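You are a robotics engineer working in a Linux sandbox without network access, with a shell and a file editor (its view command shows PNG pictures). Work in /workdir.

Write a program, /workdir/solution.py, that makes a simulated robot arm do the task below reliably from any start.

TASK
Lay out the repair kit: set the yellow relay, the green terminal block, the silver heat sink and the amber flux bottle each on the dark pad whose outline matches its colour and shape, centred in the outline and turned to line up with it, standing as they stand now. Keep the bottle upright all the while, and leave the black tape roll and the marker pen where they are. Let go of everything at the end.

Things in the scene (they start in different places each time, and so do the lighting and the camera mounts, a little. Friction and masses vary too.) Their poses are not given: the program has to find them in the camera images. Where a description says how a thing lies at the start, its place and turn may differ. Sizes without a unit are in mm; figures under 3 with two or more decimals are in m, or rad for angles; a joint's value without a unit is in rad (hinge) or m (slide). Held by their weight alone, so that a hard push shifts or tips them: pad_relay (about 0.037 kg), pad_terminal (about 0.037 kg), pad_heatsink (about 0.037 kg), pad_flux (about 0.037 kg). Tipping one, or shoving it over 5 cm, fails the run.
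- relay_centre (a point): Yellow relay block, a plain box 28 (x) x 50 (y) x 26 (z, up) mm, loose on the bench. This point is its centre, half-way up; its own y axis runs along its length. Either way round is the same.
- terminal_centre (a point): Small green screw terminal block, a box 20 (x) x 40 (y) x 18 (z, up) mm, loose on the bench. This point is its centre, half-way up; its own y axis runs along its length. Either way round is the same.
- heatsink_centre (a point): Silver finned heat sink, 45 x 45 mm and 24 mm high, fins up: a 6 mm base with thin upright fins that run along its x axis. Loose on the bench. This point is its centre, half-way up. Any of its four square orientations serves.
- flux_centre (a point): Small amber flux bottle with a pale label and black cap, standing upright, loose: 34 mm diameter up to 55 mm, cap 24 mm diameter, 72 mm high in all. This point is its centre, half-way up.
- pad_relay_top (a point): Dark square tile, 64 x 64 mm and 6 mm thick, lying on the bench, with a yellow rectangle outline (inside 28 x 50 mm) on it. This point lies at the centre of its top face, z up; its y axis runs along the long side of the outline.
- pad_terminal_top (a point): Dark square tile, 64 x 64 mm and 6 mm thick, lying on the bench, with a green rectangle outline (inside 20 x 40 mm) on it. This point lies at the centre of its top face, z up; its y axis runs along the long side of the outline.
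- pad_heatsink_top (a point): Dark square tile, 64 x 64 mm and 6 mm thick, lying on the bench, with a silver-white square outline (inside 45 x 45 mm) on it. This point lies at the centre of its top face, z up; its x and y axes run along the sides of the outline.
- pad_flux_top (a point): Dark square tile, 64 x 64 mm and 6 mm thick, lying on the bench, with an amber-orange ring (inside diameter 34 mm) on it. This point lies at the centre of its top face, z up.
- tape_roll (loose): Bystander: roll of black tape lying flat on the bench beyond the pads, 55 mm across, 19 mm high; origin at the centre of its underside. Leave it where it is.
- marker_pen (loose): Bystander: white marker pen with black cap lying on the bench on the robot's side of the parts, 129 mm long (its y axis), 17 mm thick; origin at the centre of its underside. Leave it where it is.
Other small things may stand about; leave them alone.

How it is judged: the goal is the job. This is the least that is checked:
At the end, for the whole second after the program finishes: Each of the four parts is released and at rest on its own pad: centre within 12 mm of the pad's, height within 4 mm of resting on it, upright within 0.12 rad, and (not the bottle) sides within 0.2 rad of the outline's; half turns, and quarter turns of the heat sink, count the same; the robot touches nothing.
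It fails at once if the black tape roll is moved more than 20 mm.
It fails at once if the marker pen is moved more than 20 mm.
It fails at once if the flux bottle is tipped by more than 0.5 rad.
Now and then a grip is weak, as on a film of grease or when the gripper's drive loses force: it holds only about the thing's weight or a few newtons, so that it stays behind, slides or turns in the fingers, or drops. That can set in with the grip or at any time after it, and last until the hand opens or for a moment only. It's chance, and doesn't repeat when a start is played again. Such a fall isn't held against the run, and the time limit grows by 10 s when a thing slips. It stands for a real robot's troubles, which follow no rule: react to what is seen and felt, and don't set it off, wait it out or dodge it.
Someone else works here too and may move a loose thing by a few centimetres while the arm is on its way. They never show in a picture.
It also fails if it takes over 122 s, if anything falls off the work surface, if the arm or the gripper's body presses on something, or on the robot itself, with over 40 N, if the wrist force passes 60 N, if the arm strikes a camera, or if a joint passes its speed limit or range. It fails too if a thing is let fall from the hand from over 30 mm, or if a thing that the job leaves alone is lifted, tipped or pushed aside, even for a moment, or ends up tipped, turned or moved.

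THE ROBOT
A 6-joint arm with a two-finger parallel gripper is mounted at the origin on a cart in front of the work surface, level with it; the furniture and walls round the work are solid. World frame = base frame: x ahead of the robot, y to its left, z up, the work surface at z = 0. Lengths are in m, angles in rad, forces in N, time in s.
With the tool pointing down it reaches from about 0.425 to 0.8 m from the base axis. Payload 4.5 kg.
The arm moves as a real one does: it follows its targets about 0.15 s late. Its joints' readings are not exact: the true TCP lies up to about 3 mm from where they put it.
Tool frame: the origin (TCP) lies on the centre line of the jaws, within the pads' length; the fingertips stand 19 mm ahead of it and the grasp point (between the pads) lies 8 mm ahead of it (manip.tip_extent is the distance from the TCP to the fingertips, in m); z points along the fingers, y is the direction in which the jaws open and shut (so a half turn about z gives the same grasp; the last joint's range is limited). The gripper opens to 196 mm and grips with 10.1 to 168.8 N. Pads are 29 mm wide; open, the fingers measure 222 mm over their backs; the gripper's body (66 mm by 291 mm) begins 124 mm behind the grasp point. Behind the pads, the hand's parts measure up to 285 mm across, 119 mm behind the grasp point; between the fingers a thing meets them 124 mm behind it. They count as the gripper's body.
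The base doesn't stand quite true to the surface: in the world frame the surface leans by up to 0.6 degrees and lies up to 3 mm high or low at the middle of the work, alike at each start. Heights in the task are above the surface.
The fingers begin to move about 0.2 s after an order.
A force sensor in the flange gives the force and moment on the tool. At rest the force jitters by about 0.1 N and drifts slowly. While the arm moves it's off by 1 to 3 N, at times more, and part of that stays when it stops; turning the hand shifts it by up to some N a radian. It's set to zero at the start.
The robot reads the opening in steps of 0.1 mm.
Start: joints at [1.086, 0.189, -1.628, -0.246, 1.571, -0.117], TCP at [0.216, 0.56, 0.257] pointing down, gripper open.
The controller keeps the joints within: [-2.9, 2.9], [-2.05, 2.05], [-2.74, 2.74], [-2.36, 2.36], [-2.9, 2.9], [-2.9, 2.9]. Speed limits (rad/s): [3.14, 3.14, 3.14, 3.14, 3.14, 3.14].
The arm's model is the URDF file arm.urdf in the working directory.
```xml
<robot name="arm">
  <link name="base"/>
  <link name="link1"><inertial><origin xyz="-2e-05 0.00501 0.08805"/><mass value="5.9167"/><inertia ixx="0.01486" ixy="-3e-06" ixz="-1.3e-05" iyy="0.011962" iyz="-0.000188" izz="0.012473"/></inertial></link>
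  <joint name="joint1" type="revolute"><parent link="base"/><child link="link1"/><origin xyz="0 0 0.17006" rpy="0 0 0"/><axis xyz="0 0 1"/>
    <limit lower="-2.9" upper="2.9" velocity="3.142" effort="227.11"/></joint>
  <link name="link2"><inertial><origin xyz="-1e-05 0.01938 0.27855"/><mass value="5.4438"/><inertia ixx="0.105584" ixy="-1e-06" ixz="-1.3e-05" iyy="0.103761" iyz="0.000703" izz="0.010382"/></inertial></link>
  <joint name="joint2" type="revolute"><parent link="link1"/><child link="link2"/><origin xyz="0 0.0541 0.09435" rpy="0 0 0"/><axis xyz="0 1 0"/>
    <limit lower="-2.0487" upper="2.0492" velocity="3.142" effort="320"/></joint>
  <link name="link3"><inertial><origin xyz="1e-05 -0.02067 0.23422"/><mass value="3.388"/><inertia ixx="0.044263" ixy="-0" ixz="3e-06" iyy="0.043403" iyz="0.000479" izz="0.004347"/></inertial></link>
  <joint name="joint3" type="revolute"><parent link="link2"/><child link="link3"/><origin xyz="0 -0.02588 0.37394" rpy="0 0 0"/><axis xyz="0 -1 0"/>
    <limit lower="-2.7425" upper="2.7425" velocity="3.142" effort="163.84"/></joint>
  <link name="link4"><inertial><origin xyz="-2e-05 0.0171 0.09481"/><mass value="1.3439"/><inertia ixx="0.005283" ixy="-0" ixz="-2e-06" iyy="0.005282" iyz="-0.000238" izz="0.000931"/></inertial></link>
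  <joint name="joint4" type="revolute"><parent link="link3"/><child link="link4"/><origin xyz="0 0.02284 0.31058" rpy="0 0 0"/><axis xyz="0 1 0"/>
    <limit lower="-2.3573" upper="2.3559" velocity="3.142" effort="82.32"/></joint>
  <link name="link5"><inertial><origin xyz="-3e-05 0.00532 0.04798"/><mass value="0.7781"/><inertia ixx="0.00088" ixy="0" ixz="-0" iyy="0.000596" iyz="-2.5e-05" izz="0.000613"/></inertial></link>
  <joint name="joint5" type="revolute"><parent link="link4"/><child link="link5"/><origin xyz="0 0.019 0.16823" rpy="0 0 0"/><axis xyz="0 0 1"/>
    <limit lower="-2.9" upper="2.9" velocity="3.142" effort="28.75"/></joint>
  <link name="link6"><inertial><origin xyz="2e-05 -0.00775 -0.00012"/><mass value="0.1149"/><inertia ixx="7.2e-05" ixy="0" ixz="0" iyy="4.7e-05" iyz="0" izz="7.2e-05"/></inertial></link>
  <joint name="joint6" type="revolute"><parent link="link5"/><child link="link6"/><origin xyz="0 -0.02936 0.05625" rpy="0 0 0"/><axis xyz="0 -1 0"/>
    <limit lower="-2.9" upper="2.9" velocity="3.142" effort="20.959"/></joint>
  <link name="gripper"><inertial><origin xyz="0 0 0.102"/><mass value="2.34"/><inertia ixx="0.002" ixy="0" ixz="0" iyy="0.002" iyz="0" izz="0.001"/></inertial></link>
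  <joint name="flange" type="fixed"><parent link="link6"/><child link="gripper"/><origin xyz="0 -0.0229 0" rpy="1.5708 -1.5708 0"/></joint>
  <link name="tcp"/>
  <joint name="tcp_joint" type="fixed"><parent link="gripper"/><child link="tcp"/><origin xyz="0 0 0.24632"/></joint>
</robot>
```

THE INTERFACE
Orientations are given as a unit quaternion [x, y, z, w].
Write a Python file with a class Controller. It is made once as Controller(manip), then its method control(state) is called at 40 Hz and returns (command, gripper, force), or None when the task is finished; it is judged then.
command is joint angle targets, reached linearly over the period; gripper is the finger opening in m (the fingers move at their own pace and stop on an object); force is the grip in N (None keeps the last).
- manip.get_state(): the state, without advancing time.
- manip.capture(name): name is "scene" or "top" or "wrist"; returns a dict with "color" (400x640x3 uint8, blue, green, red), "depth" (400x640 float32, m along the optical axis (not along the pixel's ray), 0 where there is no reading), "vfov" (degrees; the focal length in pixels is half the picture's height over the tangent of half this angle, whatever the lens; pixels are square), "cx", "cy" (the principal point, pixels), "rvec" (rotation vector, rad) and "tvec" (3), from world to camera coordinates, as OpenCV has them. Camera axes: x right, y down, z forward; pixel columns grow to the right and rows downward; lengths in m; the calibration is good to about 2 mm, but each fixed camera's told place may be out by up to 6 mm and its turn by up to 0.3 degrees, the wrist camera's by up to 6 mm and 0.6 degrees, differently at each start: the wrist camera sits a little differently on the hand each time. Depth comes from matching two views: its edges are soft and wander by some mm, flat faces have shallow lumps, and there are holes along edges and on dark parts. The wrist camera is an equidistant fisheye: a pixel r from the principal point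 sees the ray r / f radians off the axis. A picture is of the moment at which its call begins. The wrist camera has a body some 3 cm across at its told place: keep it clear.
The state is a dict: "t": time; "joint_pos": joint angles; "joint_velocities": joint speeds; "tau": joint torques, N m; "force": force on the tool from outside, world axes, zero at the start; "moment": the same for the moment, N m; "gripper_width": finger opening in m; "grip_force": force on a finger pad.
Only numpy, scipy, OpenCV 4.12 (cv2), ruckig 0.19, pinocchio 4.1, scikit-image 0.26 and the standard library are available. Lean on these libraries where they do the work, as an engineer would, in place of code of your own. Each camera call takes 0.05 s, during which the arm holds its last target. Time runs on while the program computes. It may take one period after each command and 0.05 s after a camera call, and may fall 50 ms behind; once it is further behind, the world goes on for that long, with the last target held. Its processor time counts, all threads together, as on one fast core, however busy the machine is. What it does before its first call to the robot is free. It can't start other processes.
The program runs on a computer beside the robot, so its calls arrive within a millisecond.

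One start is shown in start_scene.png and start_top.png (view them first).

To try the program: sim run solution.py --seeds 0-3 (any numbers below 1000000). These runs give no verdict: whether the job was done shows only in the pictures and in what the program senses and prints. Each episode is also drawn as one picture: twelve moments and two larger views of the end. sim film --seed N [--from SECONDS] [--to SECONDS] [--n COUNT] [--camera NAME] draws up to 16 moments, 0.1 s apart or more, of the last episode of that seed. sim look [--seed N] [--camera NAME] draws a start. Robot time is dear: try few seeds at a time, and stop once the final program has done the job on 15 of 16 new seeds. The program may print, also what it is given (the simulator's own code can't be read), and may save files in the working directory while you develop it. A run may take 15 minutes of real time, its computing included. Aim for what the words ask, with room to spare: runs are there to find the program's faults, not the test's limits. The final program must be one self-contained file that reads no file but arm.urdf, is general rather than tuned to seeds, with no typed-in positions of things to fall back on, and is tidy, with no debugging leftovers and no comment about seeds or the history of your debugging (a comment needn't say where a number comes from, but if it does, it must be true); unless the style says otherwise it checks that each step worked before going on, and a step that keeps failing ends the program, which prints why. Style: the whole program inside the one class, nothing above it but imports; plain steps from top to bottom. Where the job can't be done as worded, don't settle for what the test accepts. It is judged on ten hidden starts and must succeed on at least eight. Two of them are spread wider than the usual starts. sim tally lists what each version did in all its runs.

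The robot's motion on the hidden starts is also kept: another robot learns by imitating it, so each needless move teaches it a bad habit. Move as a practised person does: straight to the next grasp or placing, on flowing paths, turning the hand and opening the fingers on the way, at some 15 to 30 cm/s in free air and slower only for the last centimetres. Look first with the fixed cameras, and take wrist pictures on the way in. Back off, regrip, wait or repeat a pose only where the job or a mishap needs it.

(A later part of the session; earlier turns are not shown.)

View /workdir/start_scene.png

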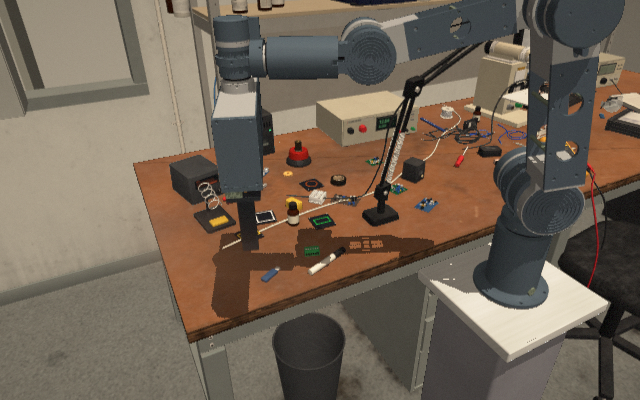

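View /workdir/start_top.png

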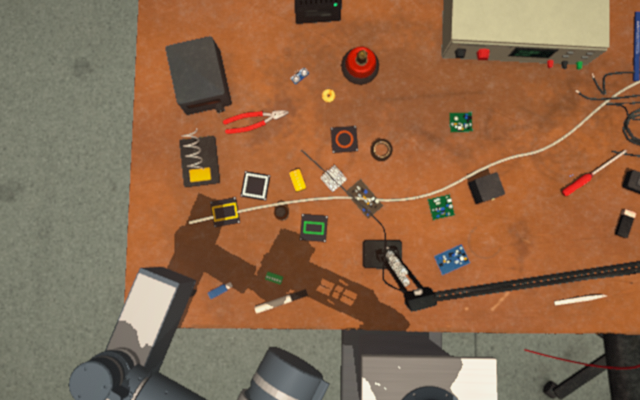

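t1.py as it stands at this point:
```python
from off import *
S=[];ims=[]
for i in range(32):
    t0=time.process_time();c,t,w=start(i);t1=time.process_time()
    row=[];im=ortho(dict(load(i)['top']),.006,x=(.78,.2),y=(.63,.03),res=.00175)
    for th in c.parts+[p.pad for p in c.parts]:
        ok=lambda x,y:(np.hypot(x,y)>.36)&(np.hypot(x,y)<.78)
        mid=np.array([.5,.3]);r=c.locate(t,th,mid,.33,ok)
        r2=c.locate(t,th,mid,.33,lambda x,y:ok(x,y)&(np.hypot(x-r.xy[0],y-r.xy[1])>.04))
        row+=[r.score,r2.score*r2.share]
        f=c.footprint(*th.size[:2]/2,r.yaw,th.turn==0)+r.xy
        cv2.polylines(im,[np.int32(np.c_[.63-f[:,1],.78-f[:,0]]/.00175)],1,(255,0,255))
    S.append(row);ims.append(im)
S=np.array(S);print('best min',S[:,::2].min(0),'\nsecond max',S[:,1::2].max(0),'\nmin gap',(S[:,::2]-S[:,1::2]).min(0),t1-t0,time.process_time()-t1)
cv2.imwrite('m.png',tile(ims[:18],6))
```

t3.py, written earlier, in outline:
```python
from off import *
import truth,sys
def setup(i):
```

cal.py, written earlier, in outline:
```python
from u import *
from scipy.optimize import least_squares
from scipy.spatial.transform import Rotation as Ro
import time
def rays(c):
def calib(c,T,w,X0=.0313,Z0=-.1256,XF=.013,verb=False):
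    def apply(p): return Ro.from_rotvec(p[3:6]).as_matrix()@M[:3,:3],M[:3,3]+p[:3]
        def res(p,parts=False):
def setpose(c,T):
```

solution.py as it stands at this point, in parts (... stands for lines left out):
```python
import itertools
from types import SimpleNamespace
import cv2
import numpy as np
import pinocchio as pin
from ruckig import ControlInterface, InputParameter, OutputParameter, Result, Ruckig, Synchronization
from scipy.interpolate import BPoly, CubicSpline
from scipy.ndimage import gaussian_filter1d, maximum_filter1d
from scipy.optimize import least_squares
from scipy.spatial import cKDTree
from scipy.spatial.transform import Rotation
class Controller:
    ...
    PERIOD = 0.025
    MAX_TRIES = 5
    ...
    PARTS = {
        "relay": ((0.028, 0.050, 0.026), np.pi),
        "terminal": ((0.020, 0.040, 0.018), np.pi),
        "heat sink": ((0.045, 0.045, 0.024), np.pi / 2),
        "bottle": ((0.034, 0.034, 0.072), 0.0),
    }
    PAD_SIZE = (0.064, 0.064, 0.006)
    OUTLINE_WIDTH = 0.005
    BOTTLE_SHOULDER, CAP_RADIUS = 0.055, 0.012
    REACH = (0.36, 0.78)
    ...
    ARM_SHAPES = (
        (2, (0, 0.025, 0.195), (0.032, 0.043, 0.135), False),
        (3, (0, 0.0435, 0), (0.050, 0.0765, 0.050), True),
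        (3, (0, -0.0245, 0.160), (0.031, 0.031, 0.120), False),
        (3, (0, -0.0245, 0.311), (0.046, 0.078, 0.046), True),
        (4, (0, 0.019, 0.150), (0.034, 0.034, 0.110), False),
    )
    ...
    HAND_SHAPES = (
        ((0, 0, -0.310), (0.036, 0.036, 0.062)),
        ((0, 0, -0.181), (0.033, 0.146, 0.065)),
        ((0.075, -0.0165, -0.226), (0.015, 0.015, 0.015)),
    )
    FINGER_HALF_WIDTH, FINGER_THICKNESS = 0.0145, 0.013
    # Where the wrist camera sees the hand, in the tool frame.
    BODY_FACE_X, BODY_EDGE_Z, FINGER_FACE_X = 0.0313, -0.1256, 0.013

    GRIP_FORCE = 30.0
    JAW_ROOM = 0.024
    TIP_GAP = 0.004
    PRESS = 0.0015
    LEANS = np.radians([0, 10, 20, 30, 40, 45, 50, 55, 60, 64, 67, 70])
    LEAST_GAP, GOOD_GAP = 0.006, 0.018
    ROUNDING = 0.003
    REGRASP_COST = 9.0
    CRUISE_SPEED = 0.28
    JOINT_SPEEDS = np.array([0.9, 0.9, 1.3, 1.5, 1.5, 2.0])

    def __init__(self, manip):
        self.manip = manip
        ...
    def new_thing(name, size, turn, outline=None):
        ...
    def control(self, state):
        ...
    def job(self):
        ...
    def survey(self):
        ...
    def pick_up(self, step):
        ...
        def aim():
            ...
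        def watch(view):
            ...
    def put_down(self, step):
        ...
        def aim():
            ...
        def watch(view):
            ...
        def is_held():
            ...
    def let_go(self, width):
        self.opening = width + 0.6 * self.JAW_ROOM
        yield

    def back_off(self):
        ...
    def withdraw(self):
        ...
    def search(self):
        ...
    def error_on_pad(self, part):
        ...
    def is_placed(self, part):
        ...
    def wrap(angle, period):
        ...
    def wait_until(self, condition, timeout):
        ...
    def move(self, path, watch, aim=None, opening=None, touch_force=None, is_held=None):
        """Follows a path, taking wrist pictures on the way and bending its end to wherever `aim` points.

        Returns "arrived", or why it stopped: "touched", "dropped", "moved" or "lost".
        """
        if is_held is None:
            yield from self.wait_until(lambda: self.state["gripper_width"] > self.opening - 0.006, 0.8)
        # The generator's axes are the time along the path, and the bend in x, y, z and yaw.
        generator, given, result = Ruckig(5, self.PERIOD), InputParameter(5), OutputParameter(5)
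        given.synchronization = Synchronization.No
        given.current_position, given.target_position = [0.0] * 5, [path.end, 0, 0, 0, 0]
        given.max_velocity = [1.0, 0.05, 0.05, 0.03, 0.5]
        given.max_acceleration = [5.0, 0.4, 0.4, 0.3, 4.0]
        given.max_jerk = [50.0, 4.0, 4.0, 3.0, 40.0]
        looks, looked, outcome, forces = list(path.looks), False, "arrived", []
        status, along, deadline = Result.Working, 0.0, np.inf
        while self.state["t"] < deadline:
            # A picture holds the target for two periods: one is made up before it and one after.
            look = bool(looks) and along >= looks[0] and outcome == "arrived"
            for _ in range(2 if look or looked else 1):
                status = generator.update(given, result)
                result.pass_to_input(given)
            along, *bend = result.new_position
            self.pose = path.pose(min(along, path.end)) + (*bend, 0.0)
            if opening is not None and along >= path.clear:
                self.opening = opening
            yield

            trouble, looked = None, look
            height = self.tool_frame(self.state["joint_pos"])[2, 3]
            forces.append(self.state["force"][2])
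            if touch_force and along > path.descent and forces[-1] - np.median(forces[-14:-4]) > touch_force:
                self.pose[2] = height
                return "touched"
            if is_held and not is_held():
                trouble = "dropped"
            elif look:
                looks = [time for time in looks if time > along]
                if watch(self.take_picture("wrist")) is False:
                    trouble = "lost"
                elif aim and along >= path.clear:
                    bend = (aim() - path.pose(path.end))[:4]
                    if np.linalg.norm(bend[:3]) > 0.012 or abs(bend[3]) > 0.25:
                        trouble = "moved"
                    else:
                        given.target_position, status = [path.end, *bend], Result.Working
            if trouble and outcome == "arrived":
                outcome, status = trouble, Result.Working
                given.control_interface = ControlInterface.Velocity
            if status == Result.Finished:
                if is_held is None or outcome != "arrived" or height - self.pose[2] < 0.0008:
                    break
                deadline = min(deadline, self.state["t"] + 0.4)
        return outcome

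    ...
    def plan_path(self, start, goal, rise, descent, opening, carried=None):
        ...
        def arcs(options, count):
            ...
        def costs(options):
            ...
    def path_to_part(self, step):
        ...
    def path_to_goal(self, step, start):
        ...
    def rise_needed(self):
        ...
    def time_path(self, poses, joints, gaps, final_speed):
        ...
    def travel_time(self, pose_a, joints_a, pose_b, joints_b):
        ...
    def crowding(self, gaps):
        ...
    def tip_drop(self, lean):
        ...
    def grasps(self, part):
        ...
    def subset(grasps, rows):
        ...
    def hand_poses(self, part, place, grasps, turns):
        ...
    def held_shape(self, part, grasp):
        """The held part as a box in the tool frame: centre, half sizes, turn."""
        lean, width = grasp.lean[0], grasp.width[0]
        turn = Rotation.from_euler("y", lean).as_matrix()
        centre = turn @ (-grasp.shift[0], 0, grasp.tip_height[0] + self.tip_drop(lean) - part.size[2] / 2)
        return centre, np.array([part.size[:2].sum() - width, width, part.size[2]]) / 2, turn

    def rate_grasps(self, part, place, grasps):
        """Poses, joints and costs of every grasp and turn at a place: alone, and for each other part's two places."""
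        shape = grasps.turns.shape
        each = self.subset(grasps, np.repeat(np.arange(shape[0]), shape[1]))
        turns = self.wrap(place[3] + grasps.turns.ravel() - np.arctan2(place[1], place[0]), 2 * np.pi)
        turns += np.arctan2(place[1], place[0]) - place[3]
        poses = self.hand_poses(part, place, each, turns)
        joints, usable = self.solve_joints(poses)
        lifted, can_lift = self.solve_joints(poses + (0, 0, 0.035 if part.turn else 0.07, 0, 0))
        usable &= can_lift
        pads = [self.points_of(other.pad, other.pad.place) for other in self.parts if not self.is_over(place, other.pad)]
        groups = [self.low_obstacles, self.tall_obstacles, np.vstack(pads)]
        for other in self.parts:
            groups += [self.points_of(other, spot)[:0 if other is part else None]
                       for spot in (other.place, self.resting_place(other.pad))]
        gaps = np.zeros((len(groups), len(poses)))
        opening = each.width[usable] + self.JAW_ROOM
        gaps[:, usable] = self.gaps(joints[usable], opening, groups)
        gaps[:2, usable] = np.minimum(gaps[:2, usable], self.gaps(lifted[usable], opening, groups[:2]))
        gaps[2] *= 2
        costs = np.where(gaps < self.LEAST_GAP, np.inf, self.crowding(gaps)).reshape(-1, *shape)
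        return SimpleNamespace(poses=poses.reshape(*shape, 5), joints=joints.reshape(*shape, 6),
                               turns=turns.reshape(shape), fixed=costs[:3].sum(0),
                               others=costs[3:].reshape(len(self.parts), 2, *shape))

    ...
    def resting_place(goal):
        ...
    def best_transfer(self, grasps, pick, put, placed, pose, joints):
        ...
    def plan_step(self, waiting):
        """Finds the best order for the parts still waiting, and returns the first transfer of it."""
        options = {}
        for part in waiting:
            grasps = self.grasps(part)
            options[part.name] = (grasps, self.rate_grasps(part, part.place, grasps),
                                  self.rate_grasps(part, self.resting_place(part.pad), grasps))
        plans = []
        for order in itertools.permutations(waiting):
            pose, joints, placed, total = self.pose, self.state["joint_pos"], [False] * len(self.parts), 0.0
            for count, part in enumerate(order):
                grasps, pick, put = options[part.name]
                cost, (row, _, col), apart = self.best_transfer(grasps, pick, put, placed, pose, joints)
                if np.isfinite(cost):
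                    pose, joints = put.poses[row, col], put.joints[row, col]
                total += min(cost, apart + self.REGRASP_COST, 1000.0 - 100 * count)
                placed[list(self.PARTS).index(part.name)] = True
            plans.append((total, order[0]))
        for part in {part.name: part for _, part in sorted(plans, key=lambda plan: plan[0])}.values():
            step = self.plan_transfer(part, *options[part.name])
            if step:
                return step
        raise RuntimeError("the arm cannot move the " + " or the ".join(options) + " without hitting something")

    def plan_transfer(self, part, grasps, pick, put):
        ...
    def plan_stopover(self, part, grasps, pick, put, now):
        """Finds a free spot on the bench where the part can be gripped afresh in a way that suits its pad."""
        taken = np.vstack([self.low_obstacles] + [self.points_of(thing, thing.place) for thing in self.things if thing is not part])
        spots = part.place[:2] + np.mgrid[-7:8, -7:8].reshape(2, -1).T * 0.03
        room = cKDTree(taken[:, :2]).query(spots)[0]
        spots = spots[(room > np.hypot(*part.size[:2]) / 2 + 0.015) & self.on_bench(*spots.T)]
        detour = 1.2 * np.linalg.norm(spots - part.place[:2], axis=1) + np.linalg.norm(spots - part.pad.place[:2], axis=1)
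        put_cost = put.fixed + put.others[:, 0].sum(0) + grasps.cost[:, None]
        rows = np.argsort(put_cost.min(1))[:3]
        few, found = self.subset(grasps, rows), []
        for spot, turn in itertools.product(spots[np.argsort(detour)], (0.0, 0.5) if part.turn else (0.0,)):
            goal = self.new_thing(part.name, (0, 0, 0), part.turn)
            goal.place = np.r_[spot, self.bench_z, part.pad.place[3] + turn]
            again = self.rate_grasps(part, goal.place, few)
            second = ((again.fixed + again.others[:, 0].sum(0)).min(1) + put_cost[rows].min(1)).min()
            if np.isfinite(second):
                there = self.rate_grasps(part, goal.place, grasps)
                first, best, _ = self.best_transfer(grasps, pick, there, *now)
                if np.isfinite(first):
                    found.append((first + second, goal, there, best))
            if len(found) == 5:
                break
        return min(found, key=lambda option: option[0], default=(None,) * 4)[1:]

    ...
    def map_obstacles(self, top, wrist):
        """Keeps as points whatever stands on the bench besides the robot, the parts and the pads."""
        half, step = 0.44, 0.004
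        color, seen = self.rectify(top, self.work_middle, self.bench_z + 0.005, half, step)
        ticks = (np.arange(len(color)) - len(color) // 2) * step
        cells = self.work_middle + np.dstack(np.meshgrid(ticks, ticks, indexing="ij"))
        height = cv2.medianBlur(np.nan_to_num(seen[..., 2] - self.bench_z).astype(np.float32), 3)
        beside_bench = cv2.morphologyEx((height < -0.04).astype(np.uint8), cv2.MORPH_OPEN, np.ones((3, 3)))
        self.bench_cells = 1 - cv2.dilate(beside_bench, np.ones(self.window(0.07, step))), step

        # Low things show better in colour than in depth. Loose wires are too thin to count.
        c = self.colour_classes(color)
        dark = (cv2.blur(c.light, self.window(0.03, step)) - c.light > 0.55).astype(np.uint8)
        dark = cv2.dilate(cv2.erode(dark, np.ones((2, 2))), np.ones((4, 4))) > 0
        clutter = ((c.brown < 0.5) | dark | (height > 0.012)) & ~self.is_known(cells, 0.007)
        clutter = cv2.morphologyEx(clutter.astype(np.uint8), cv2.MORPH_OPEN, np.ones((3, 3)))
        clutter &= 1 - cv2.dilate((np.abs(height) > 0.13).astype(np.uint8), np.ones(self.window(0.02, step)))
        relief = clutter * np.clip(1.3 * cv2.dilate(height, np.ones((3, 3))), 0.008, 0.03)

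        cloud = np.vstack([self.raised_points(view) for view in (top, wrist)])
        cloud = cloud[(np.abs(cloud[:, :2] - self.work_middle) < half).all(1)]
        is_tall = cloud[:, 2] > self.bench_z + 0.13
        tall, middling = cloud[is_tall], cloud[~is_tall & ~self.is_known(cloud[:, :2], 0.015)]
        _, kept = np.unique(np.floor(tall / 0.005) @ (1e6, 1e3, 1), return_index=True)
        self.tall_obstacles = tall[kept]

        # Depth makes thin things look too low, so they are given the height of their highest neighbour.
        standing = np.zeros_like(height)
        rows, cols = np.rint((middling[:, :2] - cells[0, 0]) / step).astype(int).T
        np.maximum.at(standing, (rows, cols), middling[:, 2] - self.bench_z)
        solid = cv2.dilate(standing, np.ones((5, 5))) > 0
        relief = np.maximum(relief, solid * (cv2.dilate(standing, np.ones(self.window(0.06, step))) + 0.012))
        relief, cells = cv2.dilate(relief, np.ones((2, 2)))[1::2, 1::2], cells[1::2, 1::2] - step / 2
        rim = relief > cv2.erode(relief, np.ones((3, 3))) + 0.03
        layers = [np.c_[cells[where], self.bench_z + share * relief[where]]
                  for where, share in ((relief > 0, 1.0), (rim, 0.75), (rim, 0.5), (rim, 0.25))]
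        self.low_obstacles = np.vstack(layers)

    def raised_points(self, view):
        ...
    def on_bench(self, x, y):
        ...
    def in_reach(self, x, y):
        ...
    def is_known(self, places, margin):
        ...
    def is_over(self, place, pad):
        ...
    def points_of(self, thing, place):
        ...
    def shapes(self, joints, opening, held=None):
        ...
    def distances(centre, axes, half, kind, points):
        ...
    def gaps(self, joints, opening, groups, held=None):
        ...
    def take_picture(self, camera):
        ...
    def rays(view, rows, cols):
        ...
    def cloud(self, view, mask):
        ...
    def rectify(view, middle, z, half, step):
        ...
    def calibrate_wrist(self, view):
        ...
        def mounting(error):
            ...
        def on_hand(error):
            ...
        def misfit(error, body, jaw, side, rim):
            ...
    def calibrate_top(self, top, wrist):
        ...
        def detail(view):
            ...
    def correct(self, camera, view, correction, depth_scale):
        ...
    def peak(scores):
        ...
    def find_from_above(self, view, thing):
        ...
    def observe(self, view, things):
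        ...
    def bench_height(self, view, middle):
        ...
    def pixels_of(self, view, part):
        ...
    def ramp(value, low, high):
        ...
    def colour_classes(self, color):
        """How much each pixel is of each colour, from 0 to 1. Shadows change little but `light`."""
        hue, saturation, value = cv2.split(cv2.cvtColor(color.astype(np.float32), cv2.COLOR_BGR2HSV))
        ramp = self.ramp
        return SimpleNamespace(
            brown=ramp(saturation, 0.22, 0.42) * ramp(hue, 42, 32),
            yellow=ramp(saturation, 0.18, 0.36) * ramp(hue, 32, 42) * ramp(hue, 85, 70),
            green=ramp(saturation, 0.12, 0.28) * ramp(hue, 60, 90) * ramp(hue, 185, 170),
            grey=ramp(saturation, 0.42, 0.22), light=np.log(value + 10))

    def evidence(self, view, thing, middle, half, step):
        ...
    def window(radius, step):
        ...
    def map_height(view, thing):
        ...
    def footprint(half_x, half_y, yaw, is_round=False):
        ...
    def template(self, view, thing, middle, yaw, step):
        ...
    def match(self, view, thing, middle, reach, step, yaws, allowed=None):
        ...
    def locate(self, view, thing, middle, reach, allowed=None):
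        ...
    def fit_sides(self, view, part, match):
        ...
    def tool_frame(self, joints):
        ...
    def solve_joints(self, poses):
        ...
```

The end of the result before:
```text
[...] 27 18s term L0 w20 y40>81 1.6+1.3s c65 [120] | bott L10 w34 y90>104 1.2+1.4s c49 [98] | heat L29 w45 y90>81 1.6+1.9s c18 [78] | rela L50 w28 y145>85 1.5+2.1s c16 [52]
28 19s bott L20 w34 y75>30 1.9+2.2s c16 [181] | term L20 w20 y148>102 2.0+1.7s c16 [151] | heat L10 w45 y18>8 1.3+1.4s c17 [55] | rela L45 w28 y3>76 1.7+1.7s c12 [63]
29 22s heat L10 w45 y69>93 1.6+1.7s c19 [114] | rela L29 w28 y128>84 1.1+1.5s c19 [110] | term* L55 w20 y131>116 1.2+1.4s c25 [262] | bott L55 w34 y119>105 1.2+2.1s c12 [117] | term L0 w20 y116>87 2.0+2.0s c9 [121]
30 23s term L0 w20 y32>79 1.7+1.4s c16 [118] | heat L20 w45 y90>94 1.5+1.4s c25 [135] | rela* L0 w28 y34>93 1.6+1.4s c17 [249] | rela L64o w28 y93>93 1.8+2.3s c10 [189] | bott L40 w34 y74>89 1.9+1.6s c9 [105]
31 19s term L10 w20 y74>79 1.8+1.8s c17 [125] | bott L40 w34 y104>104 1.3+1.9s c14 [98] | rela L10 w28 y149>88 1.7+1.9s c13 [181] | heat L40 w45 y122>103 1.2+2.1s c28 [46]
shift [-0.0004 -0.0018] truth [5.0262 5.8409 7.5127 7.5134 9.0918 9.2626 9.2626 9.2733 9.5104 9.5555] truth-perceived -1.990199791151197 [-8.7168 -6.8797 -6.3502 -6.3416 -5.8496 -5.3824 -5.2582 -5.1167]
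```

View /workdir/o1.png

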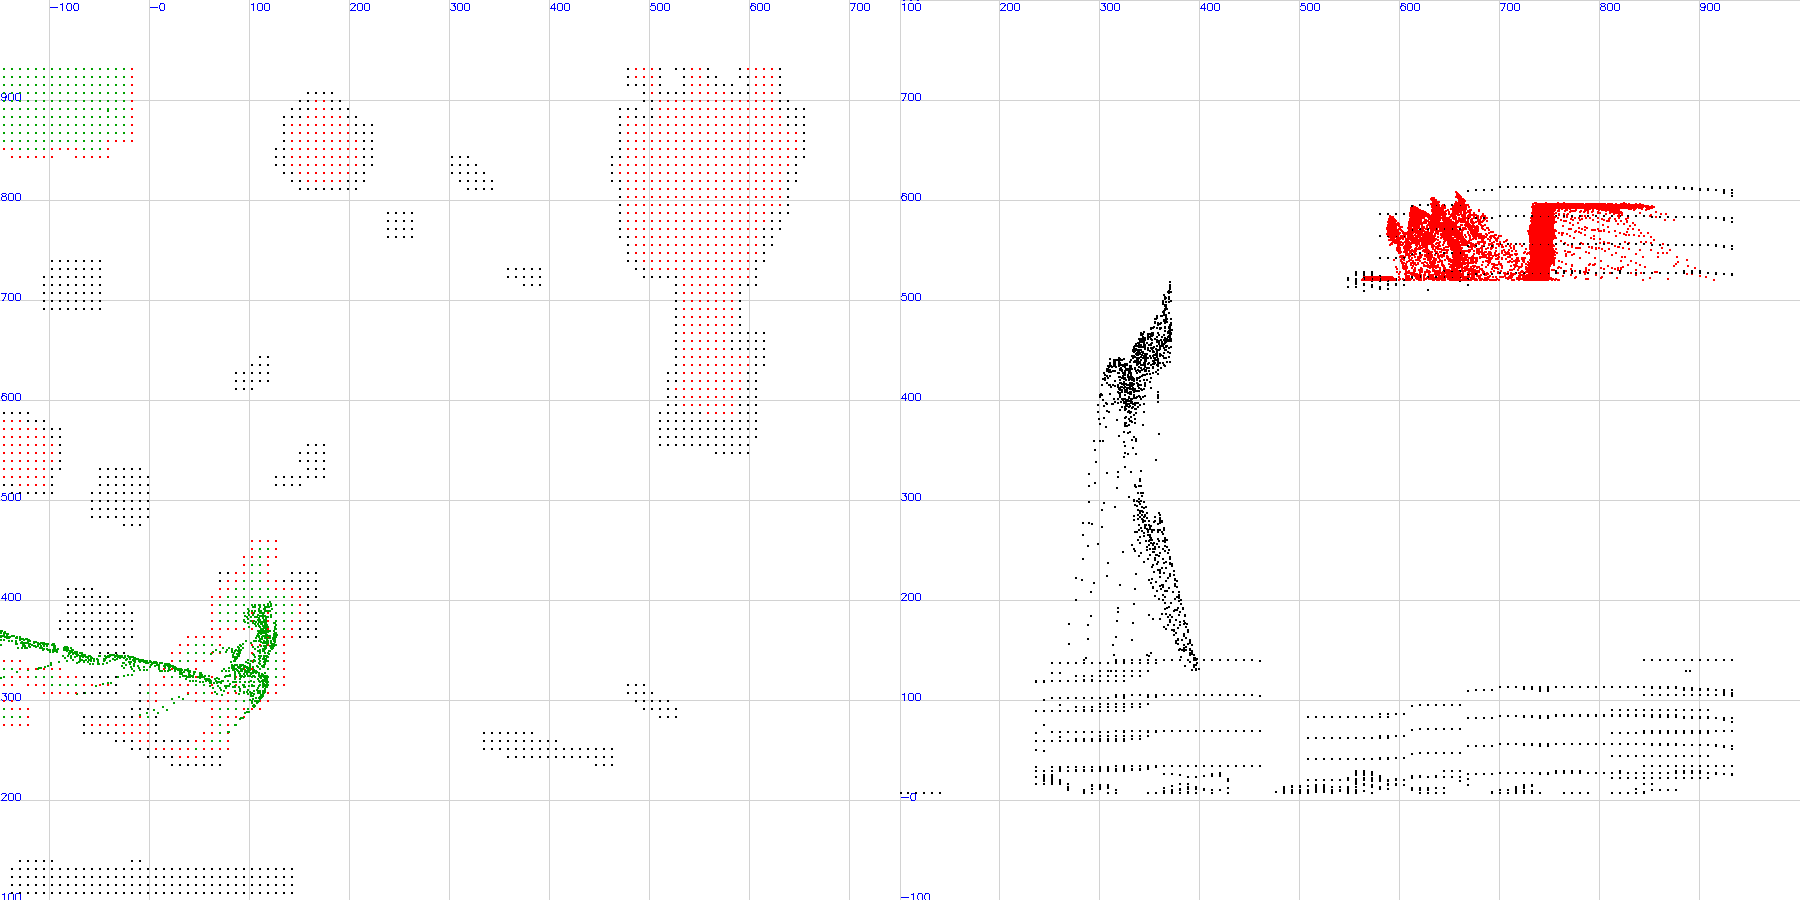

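```bash
cd /workdir; export OMP_NUM_THREADS=1 OPENBLAS_NUM_THREADS=1; python3 - <<'E'
s=open('solution.py').read()
s=s.replace('''        ramp = self.ramp
''','''        saturation, ramp = saturation * (value + 0.1 * value) / (value + 20), self.ramp
'''.replace("(value + 0.1 * value)","1.1 * value"))
s=s.replace('''        dark = (cv2.blur(c.light, self.window(0.03, step)) - c.light > 0.55).astype(np.uint8)
        dark = cv2.dilate(cv2.erode(dark, np.ones((2, 2))), np.ones((4, 4))) > 0
''','''        dark = (cv2.blur(c.light, self.window(0.05, step)) - c.light > 0.6).astype(np.uint8)
        dark = cv2.morphologyEx(cv2.dilate(dark, np.ones((2, 2))), cv2.MORPH_CLOSE, np.ones((5, 5))) > 0
''')
s=s.replace('''        _, kept = np.unique(np.floor(tall / 0.005)''','''        away = (tall - top.pose[:3, 3]) / np.linalg.norm(tall - top.pose[:3, 3], axis=1, keepdims=True)
        tall = np.vstack([tall + away * hidden for hidden in (0.0, 0.02, 0.045)])
        _, kept = np.unique(np.floor(tall / 0.006)''')
s=s.replace("self.window(0.06, step))) + 0.012","self.window(0.08, step))) + 0.015").replace("ROUNDING = 0.003","ROUNDING = 0.004")
s=s.replace("    JAW_ROOM = 0.024\n","    JAW_ROOM, RELEASE_ROOM = 0.018, 0.010\n").replace("width + 0.6 * self.JAW_ROOM","width + self.RELEASE_ROOM")
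s=s.replace("def rate_grasps(self, part, place, grasps):","def rate_grasps(self, part, place, grasps, room):").replace("each.width[usable] + self.JAW_ROOM","each.width[usable] + room")
s=s.replace("part.place, grasps),","part.place, grasps, self.JAW_ROOM),").replace("self.resting_place(part.pad), grasps))","self.resting_place(part.pad), grasps, self.RELEASE_ROOM))").replace("goal.place, few)","goal.place, few, self.JAW_ROOM)").replace("goal.place, grasps)","goal.place, grasps, self.JAW_ROOM)")
s=s.replace('self.opening - 0.006, 0.8)','self.opening - 0.005, 0.8)')
open('solution.py','w').write(s)
E
python3 t1.py; python3 t3.py | grep -e FAIL -e shift -e '\*'
cat > t4.py <<'E'
from t3 import *
ims=[]
for i in (0,6,12,14,23,26):
    c=setup(i);t=load(i)['top'];v=c.take_picture('top');from cal import setpose
    im=ortho(setpose(t,v.pose),.006,x=(.8,.2),y=(.65,.03),res=.001)
    for p in c.low_obstacles[np.argsort(c.low_obstacles[:,2])]:
        cv2.circle(im,(int((.65-p[1])*1000),int((.8-p[0])*1000)),1,[(0,255,0),(255,255,0),(255,0,255)][int(p[2]>.012)+int(p[2]>.035)],-1)
    ims.append(im)
cv2.imwrite('m.png',tile(ims,3))
E
python3 t4.py
cat > mkdev.py <<'E'
s=open('solution.py').read()
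s+='''
import pickle, time, traceback
Base=Controller
class Controller(Base):
    def __init__(s,m):
        super().__init__(m); s.f=None; s.buf=[]
    def dump(s,*x):
        pickle.dump(x,s.f); s.f.flush()
    def control(s,st):
        t=time.process_time()
        r=super().control(st)
        s.dump('tick',st,s.pose.copy(),s.opening,time.process_time()-t)
        if r is None:
            s.take_picture('top')
        return r
    def take_picture(s,c):
        v=super().take_picture(c)
        if s.f is None:
            n=int(abs(v.pose[0,3])*1e7)%10**5; s.f=open(f'runs/{n}.pkl','wb'); print('LOG',n)
        s.dump('pic',s.state['t'],c,dict(vars(v),color=cv2.imencode('.png',v.color,[16,0])[1] if 0 else v.color))
        return v
    def observe(s,view,things):
        b=[(t.place.copy(),t.weight) for t in things]
        r=super().observe(view,things)
        s.dump('obs',s.state['t'],[(t.name,t.outline is not None,p,t.place.copy(),t.weight!=w,t.misses) for t,(p,w) in zip(things,b)])
        return r
    def plan_step(s,w):
        p=super().plan_step(w); s.last=p
        print('%.1f plan %s%s lean %d w %d'%(s.state['t'],p.part.name,'' if p.goal is p.part.pad else ' STOPOVER',np.degrees(p.grasp.lean[0]),p.grasp.width[0]*1e3),p.part.place.round(3),p.goal.place.round(3))
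        return p
    def move(s,*a,**k):
        r=yield from super().move(*a,**k)
        print('   %.2f'%s.state['t'],r,'slip %.1f'%(getattr(s.last,'slip',0)*1e3))
        return r
'''
open('dev.py','w').write(s)
E
mkdir -p runs
```

View /workdir/m.png

```text
best min [0.8227 0.8182 0.7721 0.655  0.7198 0.7687 0.743  0.6542] 
second max [0.4865 0.4951 0.6449 0.3696 0.2589 0.4742 0.3647 0.3157] 
min gap [0.3864 0.3514 0.1941 0.3538 0.483  0.3159 0.4077 0.3565] 0.05009967899999879 0.37768056500000036
6 21s heat L40 w45 y43>100 1.7+2.3s c13 [155] | bott L20 w34 y90>119 1.6+1.6s c13 [114] | rela L29 w28 y123>86 1.4+1.7s c15 [68] | term* L40 w20 y128>113 1.3+1.3s c16 [161] | term L20 w20 y113>85 0.9+1.5s c16 [35]
9 23s rela L10 w28 y95>97 1.8+1.6s c24 [118] | heat* L20 w45 y62>77 1.3+1.1s c26 [171] | heat L55o w45 y77>77 1.5+1.8s c13 [110] | bott L45 w34 y45>90 1.9+1.9s c13 [118] | term L20 w20 y123>102 2.1+1.9s c18 [120]
12 FAIL the arm cannot move the heat sink without hitting something
17 22s term L40 w20 y151>93 1.7+2.2s c21 [144] | bott L29 w34 y75>105 1.2+1.5s c21 [136] | rela* L40 w50 y96>24 1.5+1.4s c12 [281] | heat L20 w45 y22>3 1.1+1.5s c12 [74] | rela L64 w28 y114>85 1.7+2.0s c17 [145]
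18 24s heat L29 w45 y107>96 2.1+1.8s c22 [126] | bott L29 w34 y74>120 1.4+1.8s c16 [89] | rela L10 w28 y162>77 1.4+1.7s c30 [48] | term* L0 w20 y-1>-58 1.2+1.4s c57 [117] | term L64 w20 y121>92 2.2+2.6s c14 [122]
23 21s bott L10 w34 y74>105 1.7+1.8s c19 [145] | rela L40 w50 y49>-11 1.7+1.4s c9 [96] | heat* L29 w45 y88>85 1.4+1.1s c10 [256] | heat L20 w45 y85>85 0.9+1.7s c18 [69] | term L40 w20 y41>82 1.2+2.3s c16 [62]
24 22s rela* L0 w28 y81>90 1.6+1.1s c29 [365] | term L20 w40 y113>168 1.1+1.8s c29 [214] | heat L20 w45 y180>87 1.1+1.7s c33 [107] | rela L64 w28 y90>90 1.6+2.6s c26 [252] | bott L40 w34 y60>74 1.9+1.6s c15 [73]
29 22s heat L10 w45 y69>93 1.6+1.7s c19 [153] | rela L29 w28 y128>84 1.1+1.5s c19 [142] | term* L55 w20 y131>116 1.2+1.4s c25 [335] | bott L55 w34 y119>105 1.2+2.1s c12 [138] | term L0 w20 y116>87 2.1+2.1s c12 [196]
30 22s term L0 w20 y32>79 1.7+1.4s c16 [123] | heat L20 w45 y90>94 1.5+1.4s c25 [136] | rela* L29 w28 y34>93 1.3+1.3s c33 [182] | rela L64o w28 y93>93 1.3+2.2s c10 [182] | bott L40 w34 y74>89 1.9+1.6s c9 [125]
31 22s term L10 w20 y74>79 1.8+1.8s c17 [157] | bott L40 w34 y104>105 1.3+1.9s c14 [107] | rela* L29 w50 y59>27 1.7+1.2s c13 [173] | rela L20 w28 y117>88 1.4+1.5s c14 [57] | heat L40 w45 y122>103 1.2+2.1s c29 [46]
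shift [-0.0004 -0.0018] truth [5.8506 6.3813 7.5231 7.5307 8.2528 8.3247 8.9473 9.0303 9.3676 9.3676] truth-perceived -1.645932252135538 [-6.0769 -5.8958 -5.8957 -5.8811 -4.7637 -4.4515 -4.3837 -4.3121]
```

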